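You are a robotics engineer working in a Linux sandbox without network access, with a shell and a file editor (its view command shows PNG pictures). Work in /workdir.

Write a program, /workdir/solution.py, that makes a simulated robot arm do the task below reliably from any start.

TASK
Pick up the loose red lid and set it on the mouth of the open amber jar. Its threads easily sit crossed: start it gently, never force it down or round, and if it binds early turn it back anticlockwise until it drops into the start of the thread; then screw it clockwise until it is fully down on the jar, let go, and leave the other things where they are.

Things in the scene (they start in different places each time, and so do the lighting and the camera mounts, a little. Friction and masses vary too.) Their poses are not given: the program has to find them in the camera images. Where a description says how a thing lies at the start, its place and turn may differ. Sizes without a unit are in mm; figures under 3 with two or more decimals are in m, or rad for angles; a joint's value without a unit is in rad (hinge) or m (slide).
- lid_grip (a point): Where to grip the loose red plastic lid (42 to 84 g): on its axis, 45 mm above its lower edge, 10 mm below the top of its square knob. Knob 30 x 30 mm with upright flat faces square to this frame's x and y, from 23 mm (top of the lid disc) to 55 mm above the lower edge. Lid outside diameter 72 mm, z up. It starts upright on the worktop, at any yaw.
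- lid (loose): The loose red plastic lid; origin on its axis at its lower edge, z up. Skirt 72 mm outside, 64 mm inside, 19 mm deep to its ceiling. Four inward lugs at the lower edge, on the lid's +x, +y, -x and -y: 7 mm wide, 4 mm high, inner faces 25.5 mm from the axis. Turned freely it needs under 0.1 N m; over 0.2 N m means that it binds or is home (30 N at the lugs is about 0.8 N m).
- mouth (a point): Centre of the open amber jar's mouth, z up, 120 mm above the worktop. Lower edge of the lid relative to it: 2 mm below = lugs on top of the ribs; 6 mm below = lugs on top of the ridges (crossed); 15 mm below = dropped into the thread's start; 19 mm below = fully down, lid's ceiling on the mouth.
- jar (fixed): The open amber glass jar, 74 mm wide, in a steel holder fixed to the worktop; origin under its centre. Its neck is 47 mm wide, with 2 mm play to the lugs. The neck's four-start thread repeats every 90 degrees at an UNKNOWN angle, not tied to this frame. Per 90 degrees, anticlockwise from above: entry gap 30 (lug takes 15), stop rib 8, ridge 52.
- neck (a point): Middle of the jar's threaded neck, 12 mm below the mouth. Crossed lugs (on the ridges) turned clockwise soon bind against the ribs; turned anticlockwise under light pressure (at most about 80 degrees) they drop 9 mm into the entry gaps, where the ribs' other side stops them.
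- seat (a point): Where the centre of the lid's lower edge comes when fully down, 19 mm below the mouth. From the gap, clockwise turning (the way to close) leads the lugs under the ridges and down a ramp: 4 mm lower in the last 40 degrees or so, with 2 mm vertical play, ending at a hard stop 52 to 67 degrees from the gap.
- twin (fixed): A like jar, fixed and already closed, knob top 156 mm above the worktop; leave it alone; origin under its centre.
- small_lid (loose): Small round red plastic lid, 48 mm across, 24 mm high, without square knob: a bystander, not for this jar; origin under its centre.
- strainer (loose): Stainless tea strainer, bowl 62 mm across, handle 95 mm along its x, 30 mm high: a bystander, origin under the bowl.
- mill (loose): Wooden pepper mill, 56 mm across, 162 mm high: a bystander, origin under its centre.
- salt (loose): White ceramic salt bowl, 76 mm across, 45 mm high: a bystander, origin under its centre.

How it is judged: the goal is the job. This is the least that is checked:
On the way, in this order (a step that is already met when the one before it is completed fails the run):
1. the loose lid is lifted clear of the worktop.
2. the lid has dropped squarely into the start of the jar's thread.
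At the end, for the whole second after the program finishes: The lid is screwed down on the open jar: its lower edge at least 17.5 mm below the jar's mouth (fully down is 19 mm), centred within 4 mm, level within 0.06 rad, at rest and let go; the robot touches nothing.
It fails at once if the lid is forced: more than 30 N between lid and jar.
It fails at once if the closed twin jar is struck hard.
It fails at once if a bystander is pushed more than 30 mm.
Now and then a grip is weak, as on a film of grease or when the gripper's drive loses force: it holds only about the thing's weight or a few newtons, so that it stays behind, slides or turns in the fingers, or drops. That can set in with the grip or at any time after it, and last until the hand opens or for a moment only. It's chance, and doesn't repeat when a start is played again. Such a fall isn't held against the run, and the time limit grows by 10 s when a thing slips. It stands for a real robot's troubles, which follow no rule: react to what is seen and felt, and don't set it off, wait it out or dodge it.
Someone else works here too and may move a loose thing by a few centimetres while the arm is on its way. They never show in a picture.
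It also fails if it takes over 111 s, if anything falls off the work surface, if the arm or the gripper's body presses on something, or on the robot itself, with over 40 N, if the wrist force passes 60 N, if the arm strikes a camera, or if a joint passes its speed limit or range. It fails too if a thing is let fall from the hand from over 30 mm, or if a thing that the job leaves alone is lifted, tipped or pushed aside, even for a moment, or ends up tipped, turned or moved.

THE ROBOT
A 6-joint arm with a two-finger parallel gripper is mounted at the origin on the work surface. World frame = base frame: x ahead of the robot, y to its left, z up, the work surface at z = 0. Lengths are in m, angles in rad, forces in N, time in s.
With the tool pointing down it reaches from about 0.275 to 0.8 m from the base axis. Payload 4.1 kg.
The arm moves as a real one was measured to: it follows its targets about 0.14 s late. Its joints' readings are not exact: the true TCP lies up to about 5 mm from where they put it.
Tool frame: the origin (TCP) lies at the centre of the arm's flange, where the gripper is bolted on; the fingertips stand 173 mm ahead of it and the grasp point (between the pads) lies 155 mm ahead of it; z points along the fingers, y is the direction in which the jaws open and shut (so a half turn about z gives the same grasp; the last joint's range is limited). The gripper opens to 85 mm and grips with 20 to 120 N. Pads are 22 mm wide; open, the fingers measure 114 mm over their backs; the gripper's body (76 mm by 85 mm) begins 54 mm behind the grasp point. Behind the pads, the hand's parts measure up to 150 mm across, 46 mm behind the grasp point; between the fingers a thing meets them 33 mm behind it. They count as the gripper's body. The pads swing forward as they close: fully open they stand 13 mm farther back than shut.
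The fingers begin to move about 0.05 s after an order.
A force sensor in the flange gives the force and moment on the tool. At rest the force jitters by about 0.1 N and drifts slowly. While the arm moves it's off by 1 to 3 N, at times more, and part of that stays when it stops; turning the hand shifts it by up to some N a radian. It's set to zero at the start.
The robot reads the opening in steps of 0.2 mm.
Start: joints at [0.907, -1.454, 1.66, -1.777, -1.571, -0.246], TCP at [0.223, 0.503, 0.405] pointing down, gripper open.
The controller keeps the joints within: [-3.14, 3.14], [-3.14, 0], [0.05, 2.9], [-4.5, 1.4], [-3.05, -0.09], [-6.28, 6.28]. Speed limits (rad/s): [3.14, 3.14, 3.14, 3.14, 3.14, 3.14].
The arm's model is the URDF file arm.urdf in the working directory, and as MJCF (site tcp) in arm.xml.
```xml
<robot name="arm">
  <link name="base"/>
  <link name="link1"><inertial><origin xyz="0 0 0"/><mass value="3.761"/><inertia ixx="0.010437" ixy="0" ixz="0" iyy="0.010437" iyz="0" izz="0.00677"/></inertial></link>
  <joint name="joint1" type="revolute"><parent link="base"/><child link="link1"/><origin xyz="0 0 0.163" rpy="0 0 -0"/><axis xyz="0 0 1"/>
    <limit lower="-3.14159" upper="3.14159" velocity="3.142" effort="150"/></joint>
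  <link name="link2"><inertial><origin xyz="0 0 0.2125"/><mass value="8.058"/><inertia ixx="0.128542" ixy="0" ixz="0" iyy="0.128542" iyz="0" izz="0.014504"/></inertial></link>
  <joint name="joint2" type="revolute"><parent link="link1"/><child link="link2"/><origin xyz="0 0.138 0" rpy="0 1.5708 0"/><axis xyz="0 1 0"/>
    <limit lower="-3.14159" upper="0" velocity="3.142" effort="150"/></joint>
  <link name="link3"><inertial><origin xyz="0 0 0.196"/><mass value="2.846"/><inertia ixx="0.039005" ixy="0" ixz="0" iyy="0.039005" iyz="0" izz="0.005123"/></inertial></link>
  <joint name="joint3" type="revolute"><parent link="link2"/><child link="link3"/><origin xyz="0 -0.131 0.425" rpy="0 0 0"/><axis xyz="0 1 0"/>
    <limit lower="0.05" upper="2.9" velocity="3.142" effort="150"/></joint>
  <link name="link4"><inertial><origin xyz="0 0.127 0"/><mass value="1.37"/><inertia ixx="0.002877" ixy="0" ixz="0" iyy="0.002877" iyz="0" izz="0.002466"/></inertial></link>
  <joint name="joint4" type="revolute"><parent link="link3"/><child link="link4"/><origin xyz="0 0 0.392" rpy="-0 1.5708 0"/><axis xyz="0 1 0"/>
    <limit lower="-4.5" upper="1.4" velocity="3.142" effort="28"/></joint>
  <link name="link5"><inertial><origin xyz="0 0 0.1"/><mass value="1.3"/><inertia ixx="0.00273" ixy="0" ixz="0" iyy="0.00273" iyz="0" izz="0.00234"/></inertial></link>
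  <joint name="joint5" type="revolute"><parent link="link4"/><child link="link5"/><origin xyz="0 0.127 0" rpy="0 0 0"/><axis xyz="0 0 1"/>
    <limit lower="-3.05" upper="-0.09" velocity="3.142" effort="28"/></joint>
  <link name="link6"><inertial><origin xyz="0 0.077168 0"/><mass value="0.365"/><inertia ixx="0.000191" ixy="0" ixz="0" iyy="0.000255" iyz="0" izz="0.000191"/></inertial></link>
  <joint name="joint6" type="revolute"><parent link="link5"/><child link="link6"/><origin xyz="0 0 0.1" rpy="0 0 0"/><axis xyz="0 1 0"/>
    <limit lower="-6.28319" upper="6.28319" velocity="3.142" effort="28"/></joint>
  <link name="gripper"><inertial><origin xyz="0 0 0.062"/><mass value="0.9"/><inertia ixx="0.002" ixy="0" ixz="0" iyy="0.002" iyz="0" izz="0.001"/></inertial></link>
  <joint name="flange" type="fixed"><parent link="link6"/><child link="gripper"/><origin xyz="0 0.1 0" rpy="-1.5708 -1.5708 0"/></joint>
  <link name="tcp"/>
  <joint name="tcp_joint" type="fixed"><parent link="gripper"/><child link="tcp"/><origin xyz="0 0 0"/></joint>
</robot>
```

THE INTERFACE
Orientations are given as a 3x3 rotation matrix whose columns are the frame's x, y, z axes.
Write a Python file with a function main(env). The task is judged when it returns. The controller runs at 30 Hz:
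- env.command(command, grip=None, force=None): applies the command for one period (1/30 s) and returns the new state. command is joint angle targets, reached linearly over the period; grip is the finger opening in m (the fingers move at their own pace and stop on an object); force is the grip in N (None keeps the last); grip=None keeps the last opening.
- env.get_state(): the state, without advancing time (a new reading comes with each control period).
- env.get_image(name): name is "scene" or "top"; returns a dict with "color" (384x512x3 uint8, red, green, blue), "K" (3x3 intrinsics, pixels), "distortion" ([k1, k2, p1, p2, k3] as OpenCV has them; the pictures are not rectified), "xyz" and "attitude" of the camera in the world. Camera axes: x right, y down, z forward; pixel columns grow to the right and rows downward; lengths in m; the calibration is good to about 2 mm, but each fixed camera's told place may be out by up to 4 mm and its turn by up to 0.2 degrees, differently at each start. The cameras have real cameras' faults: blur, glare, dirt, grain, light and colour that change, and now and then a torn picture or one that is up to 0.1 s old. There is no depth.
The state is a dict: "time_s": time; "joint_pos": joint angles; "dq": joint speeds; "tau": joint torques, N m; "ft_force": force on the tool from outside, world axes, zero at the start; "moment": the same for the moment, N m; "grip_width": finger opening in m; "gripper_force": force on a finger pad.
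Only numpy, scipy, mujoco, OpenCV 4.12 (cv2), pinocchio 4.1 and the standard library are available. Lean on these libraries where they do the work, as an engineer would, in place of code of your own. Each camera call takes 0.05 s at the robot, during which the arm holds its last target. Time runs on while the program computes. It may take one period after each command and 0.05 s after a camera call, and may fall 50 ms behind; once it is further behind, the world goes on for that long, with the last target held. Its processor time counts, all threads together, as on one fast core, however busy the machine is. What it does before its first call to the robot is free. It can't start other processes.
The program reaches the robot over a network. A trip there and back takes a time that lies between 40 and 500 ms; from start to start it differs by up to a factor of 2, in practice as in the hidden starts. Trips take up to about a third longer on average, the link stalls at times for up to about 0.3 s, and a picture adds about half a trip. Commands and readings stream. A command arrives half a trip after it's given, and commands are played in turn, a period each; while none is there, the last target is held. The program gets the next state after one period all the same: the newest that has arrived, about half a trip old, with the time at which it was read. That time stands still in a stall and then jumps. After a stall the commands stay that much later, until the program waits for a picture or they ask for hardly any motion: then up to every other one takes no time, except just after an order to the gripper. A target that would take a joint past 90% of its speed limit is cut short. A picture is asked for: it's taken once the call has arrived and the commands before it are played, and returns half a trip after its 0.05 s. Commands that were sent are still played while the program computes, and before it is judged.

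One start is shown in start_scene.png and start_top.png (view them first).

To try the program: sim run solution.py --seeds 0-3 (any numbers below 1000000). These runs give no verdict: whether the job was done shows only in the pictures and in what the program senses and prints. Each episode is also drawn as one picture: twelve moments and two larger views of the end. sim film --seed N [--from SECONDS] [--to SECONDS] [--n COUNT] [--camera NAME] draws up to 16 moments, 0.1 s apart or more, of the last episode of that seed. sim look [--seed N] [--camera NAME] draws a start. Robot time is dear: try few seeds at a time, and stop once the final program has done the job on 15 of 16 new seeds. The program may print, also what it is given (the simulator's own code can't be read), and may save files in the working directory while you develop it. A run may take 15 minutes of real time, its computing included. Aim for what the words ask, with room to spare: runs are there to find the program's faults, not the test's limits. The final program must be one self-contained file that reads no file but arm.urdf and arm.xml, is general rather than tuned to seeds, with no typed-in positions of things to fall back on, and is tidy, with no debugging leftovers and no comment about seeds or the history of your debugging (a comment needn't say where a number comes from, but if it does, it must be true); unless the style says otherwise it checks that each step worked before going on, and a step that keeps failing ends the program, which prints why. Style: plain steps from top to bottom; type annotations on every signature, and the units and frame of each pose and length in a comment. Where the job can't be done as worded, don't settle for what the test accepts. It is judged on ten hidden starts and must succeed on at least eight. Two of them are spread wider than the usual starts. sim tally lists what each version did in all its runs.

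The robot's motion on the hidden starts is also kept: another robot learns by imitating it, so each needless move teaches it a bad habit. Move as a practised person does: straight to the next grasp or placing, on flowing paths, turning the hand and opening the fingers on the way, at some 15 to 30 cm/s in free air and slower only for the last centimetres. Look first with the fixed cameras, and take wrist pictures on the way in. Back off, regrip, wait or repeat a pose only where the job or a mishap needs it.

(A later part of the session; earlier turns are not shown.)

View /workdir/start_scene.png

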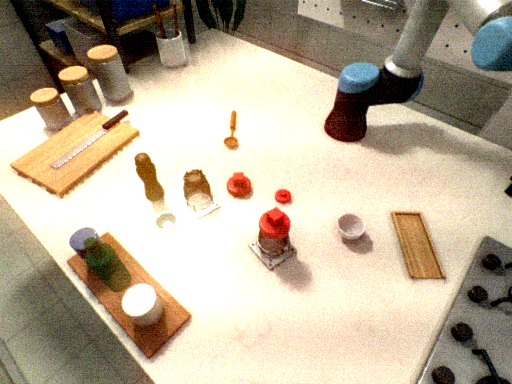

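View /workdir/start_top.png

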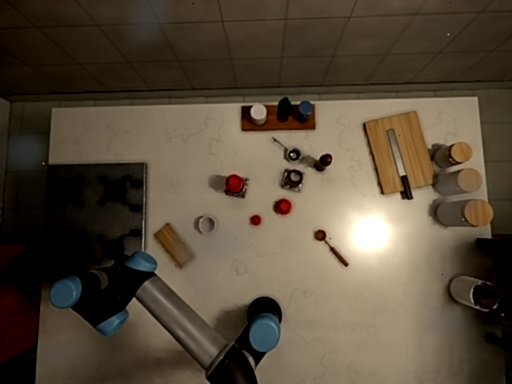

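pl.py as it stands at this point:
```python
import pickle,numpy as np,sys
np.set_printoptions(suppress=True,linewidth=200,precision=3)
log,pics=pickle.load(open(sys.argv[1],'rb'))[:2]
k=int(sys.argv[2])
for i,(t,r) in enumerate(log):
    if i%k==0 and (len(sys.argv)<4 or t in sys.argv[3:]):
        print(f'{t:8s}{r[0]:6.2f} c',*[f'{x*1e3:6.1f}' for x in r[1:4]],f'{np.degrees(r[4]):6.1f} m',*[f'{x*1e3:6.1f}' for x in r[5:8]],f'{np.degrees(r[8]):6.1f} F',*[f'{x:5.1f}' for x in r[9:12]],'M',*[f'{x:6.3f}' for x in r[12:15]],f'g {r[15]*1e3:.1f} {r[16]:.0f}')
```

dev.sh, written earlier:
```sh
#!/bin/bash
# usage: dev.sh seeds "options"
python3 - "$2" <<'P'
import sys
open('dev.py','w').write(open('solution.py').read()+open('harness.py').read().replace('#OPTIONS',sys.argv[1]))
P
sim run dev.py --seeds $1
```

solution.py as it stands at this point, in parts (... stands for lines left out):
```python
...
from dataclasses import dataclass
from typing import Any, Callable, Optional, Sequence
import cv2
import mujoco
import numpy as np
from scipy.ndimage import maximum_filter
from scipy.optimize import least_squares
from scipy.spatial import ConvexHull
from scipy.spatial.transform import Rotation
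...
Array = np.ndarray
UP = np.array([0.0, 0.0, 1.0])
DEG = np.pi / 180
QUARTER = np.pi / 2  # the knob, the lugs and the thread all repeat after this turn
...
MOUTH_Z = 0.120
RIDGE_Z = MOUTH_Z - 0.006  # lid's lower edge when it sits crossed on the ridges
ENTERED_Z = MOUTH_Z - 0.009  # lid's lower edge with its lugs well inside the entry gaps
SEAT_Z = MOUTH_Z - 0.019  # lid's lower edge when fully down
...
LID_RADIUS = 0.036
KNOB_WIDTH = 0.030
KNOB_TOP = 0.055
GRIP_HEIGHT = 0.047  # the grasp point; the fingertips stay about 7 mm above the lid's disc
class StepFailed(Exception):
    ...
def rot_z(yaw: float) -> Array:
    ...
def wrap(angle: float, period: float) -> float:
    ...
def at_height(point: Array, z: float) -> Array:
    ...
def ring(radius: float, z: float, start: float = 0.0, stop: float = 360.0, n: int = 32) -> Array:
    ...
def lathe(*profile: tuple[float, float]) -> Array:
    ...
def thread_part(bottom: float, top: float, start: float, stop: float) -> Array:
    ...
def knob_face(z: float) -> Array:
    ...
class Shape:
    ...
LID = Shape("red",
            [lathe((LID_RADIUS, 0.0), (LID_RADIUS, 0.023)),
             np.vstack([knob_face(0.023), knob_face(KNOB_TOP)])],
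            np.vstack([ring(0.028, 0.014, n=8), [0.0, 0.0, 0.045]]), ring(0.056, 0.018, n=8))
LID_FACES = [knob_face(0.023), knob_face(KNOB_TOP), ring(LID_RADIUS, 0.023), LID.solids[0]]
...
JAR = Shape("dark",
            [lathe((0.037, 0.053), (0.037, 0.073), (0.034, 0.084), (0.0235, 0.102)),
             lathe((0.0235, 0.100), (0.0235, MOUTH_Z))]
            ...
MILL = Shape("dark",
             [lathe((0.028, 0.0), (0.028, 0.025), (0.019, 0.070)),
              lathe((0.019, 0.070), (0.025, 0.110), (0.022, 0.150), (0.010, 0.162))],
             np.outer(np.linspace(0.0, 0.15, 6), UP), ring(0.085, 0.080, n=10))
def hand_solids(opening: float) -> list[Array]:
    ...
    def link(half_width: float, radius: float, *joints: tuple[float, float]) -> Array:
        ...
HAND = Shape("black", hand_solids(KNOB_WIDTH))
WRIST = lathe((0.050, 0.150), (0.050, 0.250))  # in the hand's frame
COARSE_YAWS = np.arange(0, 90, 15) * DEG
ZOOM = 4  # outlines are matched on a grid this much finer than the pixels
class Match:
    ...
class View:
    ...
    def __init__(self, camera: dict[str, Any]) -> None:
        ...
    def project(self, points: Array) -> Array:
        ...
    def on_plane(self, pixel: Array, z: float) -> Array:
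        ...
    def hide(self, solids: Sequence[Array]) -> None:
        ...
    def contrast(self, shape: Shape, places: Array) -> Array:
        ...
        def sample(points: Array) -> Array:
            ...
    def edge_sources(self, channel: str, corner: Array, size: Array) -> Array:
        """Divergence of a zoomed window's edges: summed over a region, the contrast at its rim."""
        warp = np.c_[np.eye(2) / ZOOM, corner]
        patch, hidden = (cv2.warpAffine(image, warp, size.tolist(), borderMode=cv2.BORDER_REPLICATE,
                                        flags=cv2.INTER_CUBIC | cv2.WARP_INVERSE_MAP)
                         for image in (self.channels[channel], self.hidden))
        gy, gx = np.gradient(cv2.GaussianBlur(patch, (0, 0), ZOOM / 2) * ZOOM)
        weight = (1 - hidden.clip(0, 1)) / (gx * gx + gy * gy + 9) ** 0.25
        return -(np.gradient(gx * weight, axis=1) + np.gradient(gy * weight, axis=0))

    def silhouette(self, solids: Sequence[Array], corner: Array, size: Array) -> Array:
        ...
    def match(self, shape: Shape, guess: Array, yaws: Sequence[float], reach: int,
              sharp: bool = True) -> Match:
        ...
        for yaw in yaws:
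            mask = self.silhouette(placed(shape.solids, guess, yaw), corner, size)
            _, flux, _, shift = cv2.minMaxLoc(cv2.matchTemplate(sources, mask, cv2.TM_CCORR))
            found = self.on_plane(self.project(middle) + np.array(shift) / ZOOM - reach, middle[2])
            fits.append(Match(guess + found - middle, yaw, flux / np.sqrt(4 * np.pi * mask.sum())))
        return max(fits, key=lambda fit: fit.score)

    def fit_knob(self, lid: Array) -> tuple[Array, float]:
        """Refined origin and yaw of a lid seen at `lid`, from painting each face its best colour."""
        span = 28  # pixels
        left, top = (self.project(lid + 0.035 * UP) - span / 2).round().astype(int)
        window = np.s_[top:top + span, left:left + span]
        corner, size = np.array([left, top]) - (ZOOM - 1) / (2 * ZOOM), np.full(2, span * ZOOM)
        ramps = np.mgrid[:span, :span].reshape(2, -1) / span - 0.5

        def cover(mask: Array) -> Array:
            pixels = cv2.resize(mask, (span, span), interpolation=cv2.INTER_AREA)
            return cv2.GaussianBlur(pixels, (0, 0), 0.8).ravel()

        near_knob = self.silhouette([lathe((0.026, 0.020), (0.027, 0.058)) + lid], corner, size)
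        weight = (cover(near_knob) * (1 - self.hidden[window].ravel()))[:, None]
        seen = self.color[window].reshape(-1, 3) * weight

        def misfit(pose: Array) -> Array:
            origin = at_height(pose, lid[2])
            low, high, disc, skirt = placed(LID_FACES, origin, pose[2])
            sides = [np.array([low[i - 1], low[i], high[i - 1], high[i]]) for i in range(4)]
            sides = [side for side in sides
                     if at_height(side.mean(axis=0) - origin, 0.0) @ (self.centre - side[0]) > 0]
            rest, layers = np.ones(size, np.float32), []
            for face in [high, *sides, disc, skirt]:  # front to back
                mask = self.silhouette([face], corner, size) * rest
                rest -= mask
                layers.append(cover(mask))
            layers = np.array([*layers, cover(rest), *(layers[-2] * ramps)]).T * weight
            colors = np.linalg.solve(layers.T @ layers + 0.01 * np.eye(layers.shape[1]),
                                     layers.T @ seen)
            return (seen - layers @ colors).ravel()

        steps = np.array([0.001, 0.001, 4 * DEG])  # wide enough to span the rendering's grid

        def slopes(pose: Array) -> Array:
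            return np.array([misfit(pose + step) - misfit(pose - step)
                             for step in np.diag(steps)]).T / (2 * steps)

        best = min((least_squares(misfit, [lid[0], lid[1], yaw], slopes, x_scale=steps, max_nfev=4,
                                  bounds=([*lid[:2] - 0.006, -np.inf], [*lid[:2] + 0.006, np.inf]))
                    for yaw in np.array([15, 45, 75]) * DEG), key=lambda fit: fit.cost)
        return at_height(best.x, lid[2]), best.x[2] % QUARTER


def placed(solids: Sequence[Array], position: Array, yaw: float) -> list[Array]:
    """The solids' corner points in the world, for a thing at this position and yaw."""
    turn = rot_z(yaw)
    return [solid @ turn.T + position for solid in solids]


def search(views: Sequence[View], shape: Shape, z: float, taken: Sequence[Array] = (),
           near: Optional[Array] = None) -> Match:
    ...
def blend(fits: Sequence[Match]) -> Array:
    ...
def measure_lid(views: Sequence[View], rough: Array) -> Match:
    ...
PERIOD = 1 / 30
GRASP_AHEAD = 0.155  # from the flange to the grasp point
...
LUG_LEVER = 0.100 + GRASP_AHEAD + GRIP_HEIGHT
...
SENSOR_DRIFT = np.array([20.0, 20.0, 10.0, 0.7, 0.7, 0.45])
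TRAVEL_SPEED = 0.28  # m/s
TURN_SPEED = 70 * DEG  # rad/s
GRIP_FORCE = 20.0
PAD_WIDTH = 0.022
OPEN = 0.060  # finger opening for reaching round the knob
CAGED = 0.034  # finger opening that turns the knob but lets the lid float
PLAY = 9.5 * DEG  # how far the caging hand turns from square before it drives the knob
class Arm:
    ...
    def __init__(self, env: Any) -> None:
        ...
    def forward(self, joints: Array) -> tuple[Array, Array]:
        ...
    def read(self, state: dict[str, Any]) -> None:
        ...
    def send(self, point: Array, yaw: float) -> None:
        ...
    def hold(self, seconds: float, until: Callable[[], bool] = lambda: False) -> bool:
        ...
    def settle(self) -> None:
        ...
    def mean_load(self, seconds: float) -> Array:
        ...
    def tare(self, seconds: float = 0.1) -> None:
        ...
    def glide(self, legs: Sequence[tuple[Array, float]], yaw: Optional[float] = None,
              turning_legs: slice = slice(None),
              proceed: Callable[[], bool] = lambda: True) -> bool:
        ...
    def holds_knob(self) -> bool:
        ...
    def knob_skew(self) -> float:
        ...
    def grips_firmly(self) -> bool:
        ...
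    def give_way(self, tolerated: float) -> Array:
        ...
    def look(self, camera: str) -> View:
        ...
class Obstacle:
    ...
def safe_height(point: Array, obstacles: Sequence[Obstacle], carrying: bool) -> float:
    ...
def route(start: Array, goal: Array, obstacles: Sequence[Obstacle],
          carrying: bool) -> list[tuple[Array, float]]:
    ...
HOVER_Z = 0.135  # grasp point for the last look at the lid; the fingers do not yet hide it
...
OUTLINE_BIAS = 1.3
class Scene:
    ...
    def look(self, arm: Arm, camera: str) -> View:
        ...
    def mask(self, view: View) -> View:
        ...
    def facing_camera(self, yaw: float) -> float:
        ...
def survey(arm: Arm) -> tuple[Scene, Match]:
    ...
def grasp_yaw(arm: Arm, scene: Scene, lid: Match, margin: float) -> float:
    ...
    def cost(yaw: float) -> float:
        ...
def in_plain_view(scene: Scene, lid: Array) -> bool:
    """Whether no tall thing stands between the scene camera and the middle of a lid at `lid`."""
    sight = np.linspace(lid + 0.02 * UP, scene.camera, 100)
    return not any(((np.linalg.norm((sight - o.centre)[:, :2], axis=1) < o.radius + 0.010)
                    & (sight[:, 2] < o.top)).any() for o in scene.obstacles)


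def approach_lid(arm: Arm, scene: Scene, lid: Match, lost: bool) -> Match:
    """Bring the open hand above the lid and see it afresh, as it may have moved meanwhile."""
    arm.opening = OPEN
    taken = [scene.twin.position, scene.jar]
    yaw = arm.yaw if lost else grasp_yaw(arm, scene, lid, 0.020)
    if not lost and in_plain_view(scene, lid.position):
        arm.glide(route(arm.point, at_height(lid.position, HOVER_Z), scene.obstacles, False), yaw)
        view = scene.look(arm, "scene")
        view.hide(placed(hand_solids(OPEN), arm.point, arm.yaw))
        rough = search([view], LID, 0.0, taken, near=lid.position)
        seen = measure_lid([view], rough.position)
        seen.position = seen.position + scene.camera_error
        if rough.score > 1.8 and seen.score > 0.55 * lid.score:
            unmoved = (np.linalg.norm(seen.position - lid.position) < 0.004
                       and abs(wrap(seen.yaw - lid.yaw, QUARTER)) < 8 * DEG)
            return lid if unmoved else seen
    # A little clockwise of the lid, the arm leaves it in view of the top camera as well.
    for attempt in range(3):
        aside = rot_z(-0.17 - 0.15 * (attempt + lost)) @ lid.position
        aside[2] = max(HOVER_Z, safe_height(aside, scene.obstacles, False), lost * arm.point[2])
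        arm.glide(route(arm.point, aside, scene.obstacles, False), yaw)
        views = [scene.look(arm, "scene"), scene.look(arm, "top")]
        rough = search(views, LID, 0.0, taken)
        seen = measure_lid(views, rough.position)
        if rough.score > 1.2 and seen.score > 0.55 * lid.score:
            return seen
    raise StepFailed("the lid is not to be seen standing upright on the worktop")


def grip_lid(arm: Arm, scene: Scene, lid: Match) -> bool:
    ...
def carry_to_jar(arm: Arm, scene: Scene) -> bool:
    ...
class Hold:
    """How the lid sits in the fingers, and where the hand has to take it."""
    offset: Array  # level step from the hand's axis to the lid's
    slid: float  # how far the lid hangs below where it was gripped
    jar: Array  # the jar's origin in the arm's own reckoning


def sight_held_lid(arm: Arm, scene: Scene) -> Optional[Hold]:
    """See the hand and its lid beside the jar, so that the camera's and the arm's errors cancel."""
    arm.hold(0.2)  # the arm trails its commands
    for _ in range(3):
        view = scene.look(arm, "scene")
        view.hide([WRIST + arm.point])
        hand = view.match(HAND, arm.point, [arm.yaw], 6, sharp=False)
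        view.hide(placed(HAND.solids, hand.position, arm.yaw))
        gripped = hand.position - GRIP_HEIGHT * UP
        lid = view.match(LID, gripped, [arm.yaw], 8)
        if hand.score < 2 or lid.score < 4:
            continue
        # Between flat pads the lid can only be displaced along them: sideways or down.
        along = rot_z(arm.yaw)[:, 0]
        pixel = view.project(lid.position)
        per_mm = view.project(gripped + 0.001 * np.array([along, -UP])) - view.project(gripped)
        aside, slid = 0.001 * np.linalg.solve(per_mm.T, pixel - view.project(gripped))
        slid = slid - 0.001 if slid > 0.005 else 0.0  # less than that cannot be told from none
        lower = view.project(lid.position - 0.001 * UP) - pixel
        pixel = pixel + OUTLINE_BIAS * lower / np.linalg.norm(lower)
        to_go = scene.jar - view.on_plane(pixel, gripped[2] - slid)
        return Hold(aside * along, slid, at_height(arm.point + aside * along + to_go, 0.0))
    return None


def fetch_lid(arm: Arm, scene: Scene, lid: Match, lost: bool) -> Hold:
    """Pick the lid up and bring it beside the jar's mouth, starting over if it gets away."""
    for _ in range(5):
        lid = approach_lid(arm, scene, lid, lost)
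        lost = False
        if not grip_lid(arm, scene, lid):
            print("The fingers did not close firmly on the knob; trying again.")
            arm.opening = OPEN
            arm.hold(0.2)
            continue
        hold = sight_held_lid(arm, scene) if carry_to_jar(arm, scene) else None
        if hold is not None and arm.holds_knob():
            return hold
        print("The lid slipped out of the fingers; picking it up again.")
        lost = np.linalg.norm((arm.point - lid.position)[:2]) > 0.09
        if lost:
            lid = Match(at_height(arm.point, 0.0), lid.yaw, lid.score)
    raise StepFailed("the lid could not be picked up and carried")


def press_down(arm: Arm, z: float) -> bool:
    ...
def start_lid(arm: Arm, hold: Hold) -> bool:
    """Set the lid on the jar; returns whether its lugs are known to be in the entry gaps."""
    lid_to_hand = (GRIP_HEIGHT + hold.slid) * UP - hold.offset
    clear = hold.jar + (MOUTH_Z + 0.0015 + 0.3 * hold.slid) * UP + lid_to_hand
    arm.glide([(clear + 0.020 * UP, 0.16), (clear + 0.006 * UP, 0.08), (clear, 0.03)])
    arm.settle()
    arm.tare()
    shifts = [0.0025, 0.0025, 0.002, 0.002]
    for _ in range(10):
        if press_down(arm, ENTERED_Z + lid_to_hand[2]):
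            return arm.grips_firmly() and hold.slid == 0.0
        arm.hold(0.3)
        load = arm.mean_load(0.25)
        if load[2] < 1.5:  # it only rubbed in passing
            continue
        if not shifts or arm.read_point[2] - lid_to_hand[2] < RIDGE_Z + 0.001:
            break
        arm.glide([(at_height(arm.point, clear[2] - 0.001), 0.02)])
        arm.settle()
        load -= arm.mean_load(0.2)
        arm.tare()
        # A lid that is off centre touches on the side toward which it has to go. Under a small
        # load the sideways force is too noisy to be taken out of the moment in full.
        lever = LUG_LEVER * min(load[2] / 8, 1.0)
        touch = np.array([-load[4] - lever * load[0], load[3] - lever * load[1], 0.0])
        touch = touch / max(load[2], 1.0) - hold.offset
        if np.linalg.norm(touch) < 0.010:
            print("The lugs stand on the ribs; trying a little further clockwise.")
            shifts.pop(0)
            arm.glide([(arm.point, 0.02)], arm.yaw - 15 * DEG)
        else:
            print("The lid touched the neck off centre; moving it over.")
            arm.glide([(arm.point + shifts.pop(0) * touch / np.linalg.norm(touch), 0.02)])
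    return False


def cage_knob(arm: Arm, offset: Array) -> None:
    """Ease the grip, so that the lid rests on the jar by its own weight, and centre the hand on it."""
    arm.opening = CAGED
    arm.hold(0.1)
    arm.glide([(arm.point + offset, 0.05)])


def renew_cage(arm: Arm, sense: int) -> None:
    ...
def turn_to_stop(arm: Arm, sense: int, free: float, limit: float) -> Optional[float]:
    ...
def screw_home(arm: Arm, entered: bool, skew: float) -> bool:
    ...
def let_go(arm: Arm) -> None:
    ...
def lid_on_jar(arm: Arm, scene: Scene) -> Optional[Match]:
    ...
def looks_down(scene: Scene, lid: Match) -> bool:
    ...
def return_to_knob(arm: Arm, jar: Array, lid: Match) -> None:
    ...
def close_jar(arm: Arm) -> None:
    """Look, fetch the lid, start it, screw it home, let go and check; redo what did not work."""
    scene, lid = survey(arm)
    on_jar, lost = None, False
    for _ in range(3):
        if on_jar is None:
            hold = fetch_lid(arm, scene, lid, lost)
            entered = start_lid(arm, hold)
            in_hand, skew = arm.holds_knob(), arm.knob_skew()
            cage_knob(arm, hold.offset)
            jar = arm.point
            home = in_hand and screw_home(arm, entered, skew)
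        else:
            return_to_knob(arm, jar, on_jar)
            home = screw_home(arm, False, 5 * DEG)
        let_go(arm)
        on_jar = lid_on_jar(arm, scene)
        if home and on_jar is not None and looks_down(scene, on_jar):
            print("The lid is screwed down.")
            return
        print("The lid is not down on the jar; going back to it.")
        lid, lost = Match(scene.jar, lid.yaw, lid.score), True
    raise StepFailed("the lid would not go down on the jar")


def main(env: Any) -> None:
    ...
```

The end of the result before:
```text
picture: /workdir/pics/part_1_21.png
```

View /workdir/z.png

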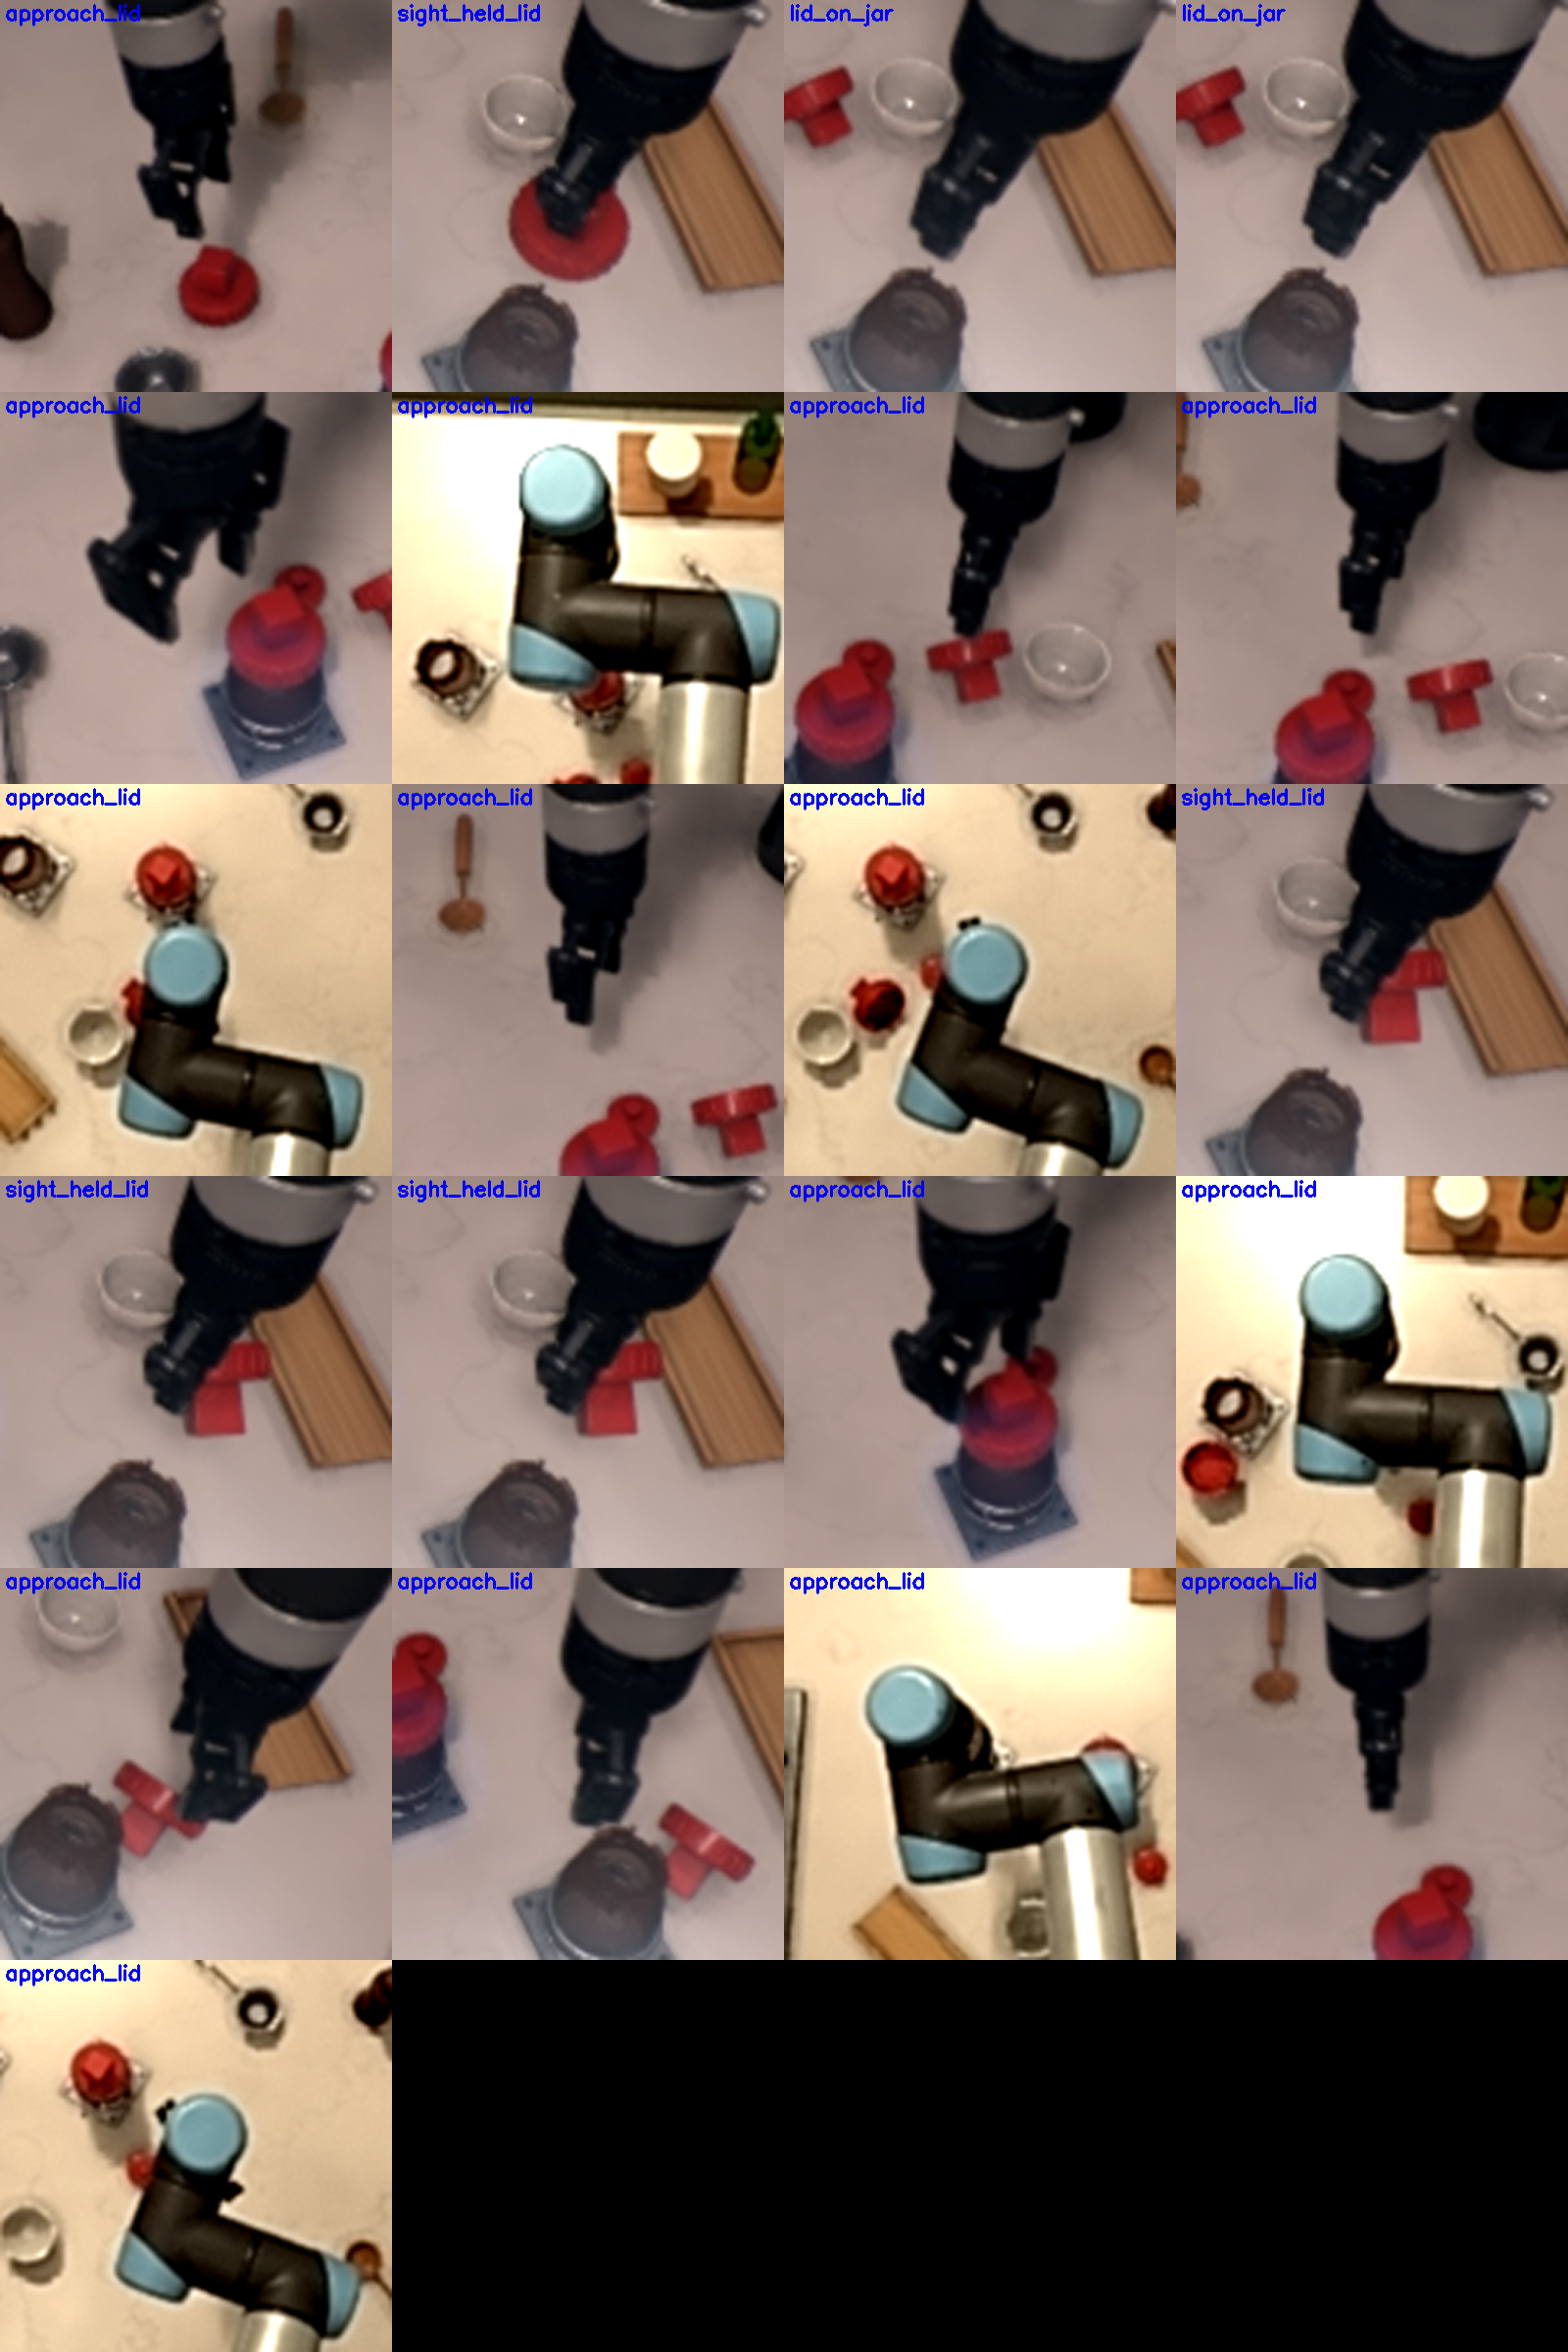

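```bash
cd /workdir; python3 - <<'E'
s=open('solution.py').read()
def rep(a,b):
    global s
    assert s.count(a)==1,(a,s.count(a)); s=s.replace(a,b)
rep('''    def fit_knob''','''    def shows_upright(self, lid: Match) -> bool:
        """Whether the red patch there has the outline of the whole lid, standing upright."""
        corner, size = self.project(lid.position + 0.025 * UP) - 28, np.full(2, 56 * ZOOM)
        model = self.silhouette(placed(LID.solids, lid.position, lid.yaw), corner, size)
        near = cv2.dilate(model, np.ones((6 * ZOOM + 1,) * 2, np.uint8)) > 0
        near &= magnify(self.hidden, corner, size) < 0.5
        red, model = magnify(self.channels["red"], corner, size)[near], model[near] > 0
        if not model.any():
            return False
        patch = red > max(0.35 * np.percentile(red[model], 80), 8.0)
        self.iou=(patch & model).sum() / (patch | model).sum()
        return (patch & model).sum() > 0.72 * (patch | model).sum()

    def fit_knob''')
rep('''        warp = np.c_[np.eye(2) / ZOOM, corner]
        patch, hidden = (cv2.warpAffine(image, warp, size.tolist(), borderMode=cv2.BORDER_REPLICATE,
                                        flags=cv2.INTER_CUBIC | cv2.WARP_INVERSE_MAP)
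                         for image in (self.channels[channel], self.hidden))
''','''        patch = magnify(self.channels[channel], corner, size)
        hidden = magnify(self.hidden, corner, size)
''')
rep('''def placed(''','''def magnify(image: Array, corner: Array, size: Array) -> Array:
    """A zoomed window of `size` (columns, rows) whose top left is at pixel `corner` of the image."""
    return cv2.warpAffine(image, np.c_[np.eye(2) / ZOOM, corner], size.tolist(),
                          flags=cv2.INTER_CUBIC | cv2.WARP_INVERSE_MAP,
                          borderMode=cv2.BORDER_REPLICATE)


def placed(''')
open('solution.py','w').write(s)
E
cat > t12.py <<'E'
from solution import *
import pickle,glob,time
for f in sorted(glob.glob('data/run*')):
    log,pics,X=pickle.load(open(f,'rb'))
    sc=Scene(X['jar'],X['gap'],Match(X['twin'][0],X['twin'][1],0),[],0,X['err']);o=[]
    for t,n,im,p,y in pics:
        if t not in('survey','approach_lid'): continue
        v=sc.mask(View(im))
        if n=='scene': v.hide(placed(hand_solids(OPEN),p,y))
        r=search([v],LID,0,[X['twin'][0],X['jar']]);m=measure_lid([v],r.position);v.iou=0;v.shows_upright(m);o.append(f'{n[0]}{v.iou:.2f}/{r.score:.1f}')
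    print(f[-11:-4],*o)
E
OMP_NUM_THREADS=1 python3 t12.py; python3 pl.py $(ls data/run*654_196*|tail -1) 5 approach_lid grip_lid carry_to_jar| awk '$2>5.2 && $2<10.6' | cut -c1-50
```

```text
601_083 s0.89/4.6 t0.92/3.4 s0.91/4.7
561_210 s0.88/5.6 t0.94/3.9 s0.89/5.7
612_183 s0.87/5.6 t0.93/4.5 s0.88/6.2
586_019 s0.90/5.5 t0.94/4.3 s0.89/5.1
475_077 s0.92/6.0 t0.86/3.8 s0.92/5.8
540_292 s0.93/5.8 t0.84/3.4 s0.92/5.6
525_281 s0.89/5.0 t0.94/4.0 s0.87/4.9
462_035 s0.91/5.9 t0.92/3.8 s0.91/5.7
478_227 s0.82/3.7 t0.70/2.6 s0.76/3.0
535_001 s0.89/5.1 t0.93/4.1 s0.87/5.0
522_066 s0.92/4.5 t0.84/4.0 s0.88/4.6
563_237 s0.81/4.7 t0.85/3.2 s0.82/4.8
619_004 s0.87/4.5 t0.89/3.9 s0.87/4.7
531_061 s0.91/4.2 t0.94/3.6 s0.89/5.1
644_008 s0.87/2.6 t0.90/3.7 s0.85/2.1 t0.90/3.5
654_196 s0.88/6.4 t0.92/4.0
686_079 s0.83/4.6 t0.88/6.0 s0.82/4.4
561_029 s0.92/5.1 t0.89/3.4 s0.93/5.7
511_015 s0.90/4.4 t0.87/4.1
654_196 s0.88/6.4 t0.92/4.0 s0.88/6.7 s0.87/6.8 t0.47/2.8
686_079 s0.83/4.6 t0.88/6.0 s0.82/4.4
511_015 s0.90/4.4 t0.87/4.1 s0.90/4.7 s0.96/3.7 t0.73/3.2
587_301 s0.91/4.7 t0.90/4.0 s0.89/4.2 s0.68/2.4 t0.79/3.7 s0.69/2.1 s0.64/2.2 t0.48/2.0 s0.63/2.1 t0.58/3.4 s0.93/3.6 t0.88/3.8 s0.72/1.7 s0.62/1.4 t0.63/2.4 s0.62/1.3 t0.64/3.5
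grip_lid  5.28 c  413.4 -160.3   47.0   77.6 m  41
grip_lid  5.44 c  413.4 -160.3   47.0   77.6 m  41
carry_to_jar  5.61 c  413.4 -160.3   51.7   77.6 m
carry_to_jar  5.78 c  413.5 -160.2   80.6   77.6 m
carry_to_jar  5.94 c  417.7 -153.1  122.0   79.6 m
carry_to_jar  6.12 c  432.8 -127.6  153.1   86.8 m
carry_to_jar  6.28 c  452.4  -94.8  179.8   96.0 m
carry_to_jar  6.45 c  471.9  -62.0  206.0  105.2 m
carry_to_jar  6.61 c  486.4  -37.5  224.2  112.0 m
carry_to_jar  6.78 c  490.0  -31.6  228.0  113.6 m
approach_lid  6.95 c  489.5  -33.9  228.0  113.6 m
approach_lid  7.11 c  484.3  -56.6  228.0  113.6 m
approach_lid  7.28 c  474.4  -99.8  228.0  113.6 m
approach_lid  7.44 c  464.2 -144.8  228.0  113.6 m
approach_lid  7.62 c  456.8 -177.0  228.0  113.6 m
approach_lid  7.78 c  455.2 -184.1  228.0  113.6 m
grip_lid  8.48 c  454.7 -183.8  226.6  114.2 m  45
grip_lid  8.64 c  450.2 -181.2  212.5  120.0 m  45
grip_lid  8.81 c  441.7 -176.2  185.8  131.1 m  45
grip_lid  8.98 c  432.7 -171.0  157.6  142.8 m  44
grip_lid  9.15 c  423.7 -165.8  129.4  154.4 m  43
grip_lid  9.32 c  416.2 -161.4  101.5  164.2 m  43
grip_lid  9.48 c  413.8 -159.9   75.0  167.4 m  42
grip_lid  9.64 c  413.7 -159.9   55.5  167.5 m  41
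grip_lid  9.82 c  413.7 -159.9   47.9  167.5 m  41
grip_lid  9.97 c  413.7 -159.9   47.0  167.5 m  41
grip_lid 10.14 c  413.7 -159.9   47.0  167.5 m  41
grip_lid 10.31 c  413.7 -159.9   47.0  167.5 m  41
grip_lid 10.47 c  413.7 -159.9   47.0  167.5 m  41
```

```bash
cd /workdir; python3 - <<'E'
s=open('solution.py').read()
def rep(a,b):
    global s
    assert s.count(a)==1,(a,s.count(a)); s=s.replace(a,b)
rep('''        self.iou=(patch & model).sum() / (patch | model).sum()
''','')
rep("> 0.72 * (patch","> 0.74 * (patch")
rep('''standing upright."""
''','''standing upright."""
        lid = self.match(LID, lid.position, [lid.yaw], 3)
''')
rep('''        rough = search(views, LID, 0.0, taken)
        seen = measure_lid(views, rough.position)
        if rough.score > 1.2 and seen.score > 0.55 * lid.score:
            return seen
''','''        views[0].hide(placed(hand_solids(OPEN), arm.point, arm.yaw))
        seen = measure_lid(views, search(views, LID, 0.0, taken).position)
        # After a fall it may lie tipped over, which shows best from the side.
        judges = views[:1] if lost and in_plain_view(scene, seen.position) else views
        if any(view.shows_upright(seen) for view in judges):
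            return seen
''')
rep('''def sight_held_lid(arm: Arm, scene: Scene) -> Optional[Hold]:
    """See the hand and its lid beside the jar, so that the camera's and the arm's errors cancel."""
''','''def sight_held_lid(arm: Arm, scene: Scene) -> Optional[Hold]:
    """See the hand and its lid beside the jar, so that the camera's and the arm's errors cancel.

    Returns None if the lid has dropped out.
    """
''')
rep('''        if hand.score < 2 or lid.score < 4:
            continue
''','''        if hand.score < 2 or lid.score < 3.8 or not arm.holds_knob():
            arm.hold(0.2)
            if not arm.holds_knob():
                return None
            continue
''')
rep('''at_height(arm.point + aside * along + to_go, 0.0))
    return None
''','''at_height(arm.point + aside * along + to_go, 0.0))
    raise StepFailed("the lid is not to be seen hanging upright in the fingers")
''')
rep("if hold is not None and arm.holds_knob():","if hold is not None:")
rep('''    arm.glide([(clear + 0.020 * UP, 0.16), (clear + 0.006 * UP, 0.08), (clear, 0.03)])
    arm.settle()
''','''    legs = [(clear + 0.020 * UP, 0.16), (clear + 0.006 * UP, 0.08), (clear, 0.03)]
    if not arm.glide(legs, proceed=arm.holds_knob):
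        return False
    arm.settle()
''')
rep('''    for _ in range(10):
        if press_down''','''    for _ in range(10):
        if not arm.holds_knob():
            break
        if press_down''')
rep('''            in_hand, skew = arm.holds_knob(), arm.knob_skew()
            cage_knob(arm, hold.offset)
            jar = arm.point
            home = in_hand and screw_home(arm, entered, skew)
''','''            jar, home = hold.jar, False
            if arm.holds_knob():
                jar, skew = arm.point + hold.offset, arm.knob_skew()
                cage_knob(arm, jar)
                home = screw_home(arm, entered, skew)
''')
rep('''def cage_knob(arm: Arm, offset: Array) -> None:
    """Ease the grip, so that the lid rests on the jar by its own weight, and centre the hand on it."""''','''def cage_knob(arm: Arm, axis: Array) -> None:
    """Ease the grip, so that the lid rests on the jar by its own weight; centre on its `axis`."""''')
rep("arm.glide([(arm.point + offset, 0.05)])","arm.glide([(at_height(axis, arm.point[2]), 0.05)])")
open('solution.py','w').write(s)
E
./dev.sh 22-33 "" | grep -v -E "drawn|printed:|carry_to_jar: True|grip_lid: True|press_down: True"
```

```text
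seed 22: ran (21.31 s, 0.26 s of it while the program computed)
  peaks (forces smoothed over 0.04 s; joint_speed as a share of its limit): {'wrist_N': 4.21, 'joint_speed': 0.39}
      0.0 survey: jar[587.5  71.7  -0. ] gap33.0 twinM([576.6 227.7 101. ] 30 s4.9) mill[ 0.66 -0.3  -0.  ] err[-1.5 -2.2  0. ] M([ 478.8 -366.8    0. ] -2 s14.2)
      4.5 approach_lid: M([ 478.8 -366.8    0. ] -2 s14.2)
      9.2 sight_held_lid: Hold(offset=([ 0.0016, -0.0025, -0.    ]), slid=0.0, jar=([0.5891, 0.0711, 0.    ]))
     13.7 start_lid: True |Fz 1.1 Fl 0.5 Mz 0.04 z-8.5
     18.6 turn_to_stop: (1.2129537366628043) |Fz 1.6 Fl 1.5 Mz 0.25 z-8.7
      0.0 lid_on_jar: M([587.2  72.2 103.3] 65 s6.3)
    The lid is screwed down.
seed 23: ran (19.92 s, 0.1 s of it while the program computed)
  peaks (forces smoothed over 0.04 s; joint_speed as a share of its limit): {'wrist_N': 2.57, 'joint_speed': 0.39}; upsets: ['lid was moved 27 mm at 3.0 s']
      0.0 survey: jar[655.2 294.7   0. ] gap70.5 twinM([648.5  87.3 101. ] 75 s3.4) mill[ 0.63 -0.24 -0.  ] err[ 0.9 -1.4 -0. ] M([ 470.5 -185.5   -0. ] 36 s12.0)
      3.7 approach_lid: M([ 493.5 -168.2    0. ] 36 s12.0)
      8.4 sight_held_lid: Hold(offset=([0.0001, 0.0002, 0.    ]), slid=0.0, jar=([0.6551, 0.3008, 0.    ]))
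     12.6 start_lid: True |Fz 1.5 Fl 0.4 Mz 0.04 z-8.4
     17.2 turn_to_stop: (1.1880762064569597) |Fz 2.1 Fl 1.6 Mz 0.23 z-8.8
      0.0 lid_on_jar: M([655.1 295.7 101.1] 14 s4.3)
    The lid is screwed down.
seed 24: ran (18.67 s, 0.09 s of it while the program computed)
  peaks (forces smoothed over 0.04 s; joint_speed as a share of its limit): {'wrist_N': 3.44, 'joint_speed': 0.39}; upsets: ['lid was moved 35 mm at 3.2 s']
      0.0 survey: jar[666.7 -62.6   0. ] gap43.5 twinM([641.1 135.8 101. ] 60 s3.8) mill[ 0.66 -0.29  0.  ] err[-1.7 -1.   0. ] M([ 439.3 -284.     0. ] -36 s13.6)
      3.9 approach_lid: M([ 409.8 -300.    -0. ] -36 s13.2)
      8.0 sight_held_lid: Hold(offset=([ 0.0025, -0.0028, -0.    ]), slid=0.0, jar=([ 0.6654, -0.0661,  0.    ]))
     11.8 start_lid: True |Fz 1.0 Fl 0.7 Mz 0.03 z-8.4
     16.1 turn_to_stop: (1.1887214981644405) |Fz 1.2 Fl 1.2 Mz 0.26 z-8.8
      0.0 lid_on_jar: M([666.6 -62.5 102. ] 75 s5.6)
    The lid is screwed down.
seed 25: ran (19.27 s, 0.2 s of it while the program computed)
  peaks (forces smoothed over 0.04 s; joint_speed as a share of its limit): {'wrist_N': 3.56, 'joint_speed': 0.53}
      0.0 survey: jar[648.9  56.7   0. ] gap70.5 twinM([ 630.9 -131.2  101. ] 30 s4.2) mill[ 0.67 -0.29 -0.  ] err[-2.1  0.2  0. ] M([ 454.4 -139.9    0. ] 41 s12.2)
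      3.7 approach_lid: M([ 454.4 -139.9    0. ] 41 s12.2)
      7.5 sight_held_lid: Hold(offset=([ 0.0019, -0.0007,  0.    ]), slid=0.0, jar=([0.6496, 0.0599, 0.    ]))
     11.6 start_lid: True |Fz 1.7 Fl 0.7 Mz 0.02 z-8.4
     16.5 turn_to_stop: (1.2094277278300685) |Fz 1.1 Fl 1.7 Mz 0.27 z-8.7
      0.0 lid_on_jar: M([648.9  56.8 102.1] 12 s5.2)
    The lid is screwed down.
seed 26: ran (20.87 s, 0.21 s of it while the program computed)
  peaks (forces smoothed over 0.04 s; joint_speed as a share of its limit): {'wrist_N': 3.94, 'joint_speed': 0.39}
      0.0 survey: jar[575.8 142.2   0. ] gap3.0 twinM([604.9 -45.7 101. ] 60 s4.7) mill[ 0.69 -0.28 -0.  ] err[-2.8 -0.4  0. ] M([ 543.1 -300.2    0. ] -43 s13.1)
      4.3 approach_lid: M([ 543.1 -300.2    0. ] -43 s13.1)
      8.9 sight_held_lid: Hold(offset=([ 0.    , -0.0014, -0.    ]), slid=0.0, jar=([0.5725, 0.1433, 0.    ]))
     13.5 start_lid: True |Fz 1.7 Fl 0.5 Mz 0.04 z-8.4
     18.1 turn_to_stop: (1.195719173263743) |Fz 1.6 Fl 1.0 Mz 0.26 z-8.8
      0.0 lid_on_jar: M([575.6 142.6 102.2] 34 s5.1)
    The lid is screwed down.
seed 27: ran (19.36 s, 0.09 s of it while the program computed)
  peaks (forces smoothed over 0.04 s; joint_speed as a share of its limit): {'wrist_N': 2.97, 'joint_speed': 0.39}; upsets: ['lid was moved 32 mm at 3.2 s']
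      0.0 survey: jar[510.2 140.1   0. ] gap42.0 twinM([485.5 316.5 101. ] 60 s4.9) mill[ 0.65 -0.27 -0.  ] err[-0.9 -2.5  0. ] M([ 478.1 -298.2    0. ] -26 s15.6)
      4.0 approach_lid: M([ 451.2 -279.9   -0. ] -30 s15.6)
      8.3 sight_held_lid: Hold(offset=([ 0.0032, -0.0045, -0.    ]), slid=0.0, jar=([0.5055, 0.1398, 0.    ]))
     13.0 start_lid: True |Fz 1.1 Fl 0.5 Mz 0.02 z-8.4
     16.7 turn_to_stop: (1.1286102909833606) |Fz 1.2 Fl 1.0 Mz 0.26 z-8.8
      0.0 lid_on_jar: M([510.2 140.2  99.9] 74 s7.1)
    The lid is screwed down.
seed 28: ran (18.75 s, 0.12 s of it while the program computed)
  peaks (forces smoothed over 0.04 s; joint_speed as a share of its limit): {'wrist_N': 3.43, 'joint_speed': 0.39}
      0.0 survey: jar[528.7 366.    0. ] gap3.0 twinM([446.7 106.9 101. ] 30 s4.1) mill[ 0.67 -0.25 -0.  ] err[-1.6 -0.6  0. ] M([479.5 -52.4   0. ] 10 s13.6)
      3.3 approach_lid: M([479.5 -52.4   0. ] 10 s13.6)
      7.8 sight_held_lid: Hold(offset=([ 0.0002, -0.0053, -0.    ]), slid=0.0, jar=([0.5263, 0.3652, 0.    ]))
     11.7 start_lid: True |Fz 0.7 Fl 0.3 Mz 0.03 z-8.4
     16.1 turn_to_stop: (1.2012632386904485) |Fz 0.9 Fl 0.6 Mz 0.28 z-9.0
      0.0 lid_on_jar: M([528.7 365.7 103.3] 35 s5.8)
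    The lid is screwed down.
seed 29: ran (21.92 s, 0.21 s of it while the program computed)
  peaks (forces smoothed over 0.04 s; joint_speed as a share of its limit): {'wrist_N': 4.55, 'joint_speed': 0.39}
      0.0 survey: jar[460.  252.2   0. ] gap63.0 twinM([462.2   6.9 101. ] 75 s4.7) mill[ 0.67 -0.29 -0.  ] err[-2.8 -0.3  0. ] M([ 502.7 -302.6    0. ] 44 s12.9)
      4.3 approach_lid: M([ 502.7 -302.6    0. ] 44 s12.9)
      9.3 sight_held_lid: Hold(offset=([0.0004, 0.0007, 0.    ]), slid=0.0, jar=([0.4542, 0.2584, 0.    ]))
     14.5 start_lid: True |Fz 1.8 Fl 0.3 Mz 0.02 z-8.4
     19.2 turn_to_stop: (1.2027604523563062) |Fz 3.1 Fl 2.4 Mz 0.26 z-8.8
      0.0 lid_on_jar: M([460.  252.3 103.3] 6 s5.2)
    The lid is screwed down.
seed 30: ran (18.85 s, 0.35 s of it while the program computed)
  peaks (forces smoothed over 0.04 s; joint_speed as a share of its limit): {'wrist_N': 4.16, 'joint_speed': 0.53}
      0.0 survey: jar[601.9 161.5  -0. ] gap30.0 twinM([649.8 -25.8 101. ] 60 s4.0) mill[ 0.67 -0.25 -0.  ] err[-4.1 -1.5  0. ] M([543.2 -93.    0. ] 21 s9.9)
      3.8 approach_lid: M([543.5 -93.5   0. ] 24 s10.5)
      8.3 sight_held_lid: Hold(offset=([ 0.0021, -0.0038,  0.    ]), slid=0.0, jar=([0.5976, 0.1642, 0.    ]))
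     12.1 start_lid: True |Fz 0.8 Fl 0.6 Mz 0.04 z-8.4
     16.3 turn_to_stop: (1.1874814839064831) |Fz 2.2 Fl 1.4 Mz 0.28 z-8.9
      0.0 lid_on_jar: M([601.9 161.4 102.1] 63 s5.0)
    The lid is screwed down.
seed 31: ran (111.99 s, 0.26 s of it while the program computed)
  peaks (forces smoothed over 0.04 s; joint_speed as a share of its limit): {'wrist_N': 13.05, 'joint_speed': 0.38}; upsets: ['lid was moved 18 mm at 3.1 s']
      0.0 survey: jar[509.2  88.1   0. ] gap33.0 twinM([522.7 287.9 101. ] 60 s4.4) mill[ 0.66 -0.31 -0.  ] err[-5.8 -0.4  0. ] M([ 557.5 -101.2    0. ] 29 s12.0)
      3.7 approach_lid: M([551.5 -85.   -0. ] 26 s12.4)
      7.2 sight_held_lid: Hold(offset=([-0.0003,  0.0005,  0.    ]), slid=0.0, jar=([0.5106, 0.0939, 0.    ]))
      9.8 press_down: False |Fz 4.6 Fl 1.4 Mz 0.01 z-0.0
    The lid touched the neck off centre; moving it over.
     12.4 press_down: False |Fz 5.0 Fl 1.3 Mz 0.01 z-0.0
    The lid touched the neck off centre; moving it over.
     15.0 press_down: False |Fz 4.8 Fl 1.6 Mz 0.02 z-0.1
    The lid touched the neck off centre; moving it over.
     17.6 press_down: False |Fz 3.9 Fl 0.9 Mz 0.03 z-0.3
    The lid touched the neck off centre; moving it over.
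     20.8 press_down: False |Fz 4.3 Fl 0.8 Mz 0.02 z-2.2
     21.4 start_lid: False |Fz 13.7 Fl 3.9 Mz 0.06 z-2.8
    The lid is not in the thread; turning it back.
     37.1 turn_to_stop: (1.261997999928984) |Fz 3.7 Fl 2.3 Mz 0.23 z-2.9
     43.2 turn_to_stop: None |Fz 1.1 Fl 0.2 Mz 0.02 z-9.0
     46.4 turn_to_stop: (0.8524113892320906) |Fz 3.4 Fl 2.7 Mz 0.26 z-8.7
      0.0 lid_on_jar: M([508.9  88.6 120.7] 26 s2.9)
    The lid is not down on the jar; going back to it.
    The lid is not in the thread; turning it back.
     71.1 turn_to_stop: (1.3546331057969945) |Fz 4.1 Fl 2.5 Mz 0.25 z-5.8
     76.1 turn_to_stop: None |Fz 0.8 Fl 0.5 Mz 0.01 z-9.0
     79.0 turn_to_stop: (0.8487389931370775) |Fz 3.0 Fl 1.5 Mz 0.28 z-8.9
      0.0 lid_on_jar: M([509.1  88.1 119.6] 27 s3.0)
    The lid is not down on the jar; going back to it.
    The lid is not in the thread; turning it back.
    101.5 turn_to_stop: (1.3384575248872488) |Fz 4.4 Fl 2.5 Mz 0.24 z-5.8
    106.5 turn_to_stop: None |Fz 1.1 Fl 0.4 Mz 0.01 z-9.0
    109.3 turn_to_stop: (0.845118953194993) |Fz 4.0 Fl 2.3 Mz 0.26 z-8.8
      0.0 lid_on_jar: M([509.4  87.6 119.5] 28 s2.9)
    The lid is not down on the jar; going back to it.
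    Stopped: the lid would not go down on the jar.
seed 32: ran (18.79 s, 0.13 s of it while the program computed)
  peaks (forces smoothed over 0.04 s; joint_speed as a share of its limit): {'wrist_N': 4.44, 'joint_speed': 0.39}
      0.0 survey: jar[671.1  82.8  -0. ] gap-1.5 twinM([619.3 276.  101. ] 0 s3.5) mill[ 0.65 -0.25  0.  ] err[0.5 0.9 0. ] M([ 453.3 -249.8    0. ] -39 s14.2)
      3.8 approach_lid: M([ 453.3 -249.8    0. ] -39 s14.2)
      7.9 sight_held_lid: Hold(offset=([0.0002, 0.0036, 0.    ]), slid=0.0, jar=([0.6742, 0.0851, 0.    ]))
     11.7 start_lid: True |Fz 1.4 Fl 0.7 Mz 0.01 z-8.5
     16.2 turn_to_stop: (1.2221313707386896) |Fz 0.9 Fl 1.0 Mz 0.26 z-8.8
      0.0 lid_on_jar: M([671.5  82.4 101.1] 27 s6.1)
    The lid is screwed down.
seed 33: ran (19.39 s, 0.33 s of it while the program computed)
  peaks (forces smoothed over 0.04 s; joint_speed as a share of its limit): {'wrist_N': 4.95, 'joint_speed': 0.47}; upsets: ['lid was moved 18 mm at 3.6 s']
      0.0 survey: jar[635.1  56.6   0. ] gap-1.5 twinM([620.4 283.4 101. ] 75 s4.2) mill[ 0.66 -0.27 -0.  ] err[ 0.  -0.4 -0. ] M([ 545.8 -207.     0. ] -43 s13.0)
      4.1 approach_lid: M([ 564.1 -204.1   -0. ] -39 s11.5)
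      7.8 sight_held_lid: Hold(offset=([ 0.0035, -0.0002,  0.    ]), slid=0.0, jar=([0.6382, 0.0596, 0.    ]))
     11.8 start_lid: True |Fz 1.1 Fl 0.7 Mz 0.01 z-8.4
     16.7 turn_to_stop: (1.2323833328236085) |Fz 3.8 Fl 2.5 Mz 0.24 z-8.7
      0.0 lid_on_jar: M([635.5  56.1 101.1] 24 s4.3)
    The lid is screwed down.
12 run
```

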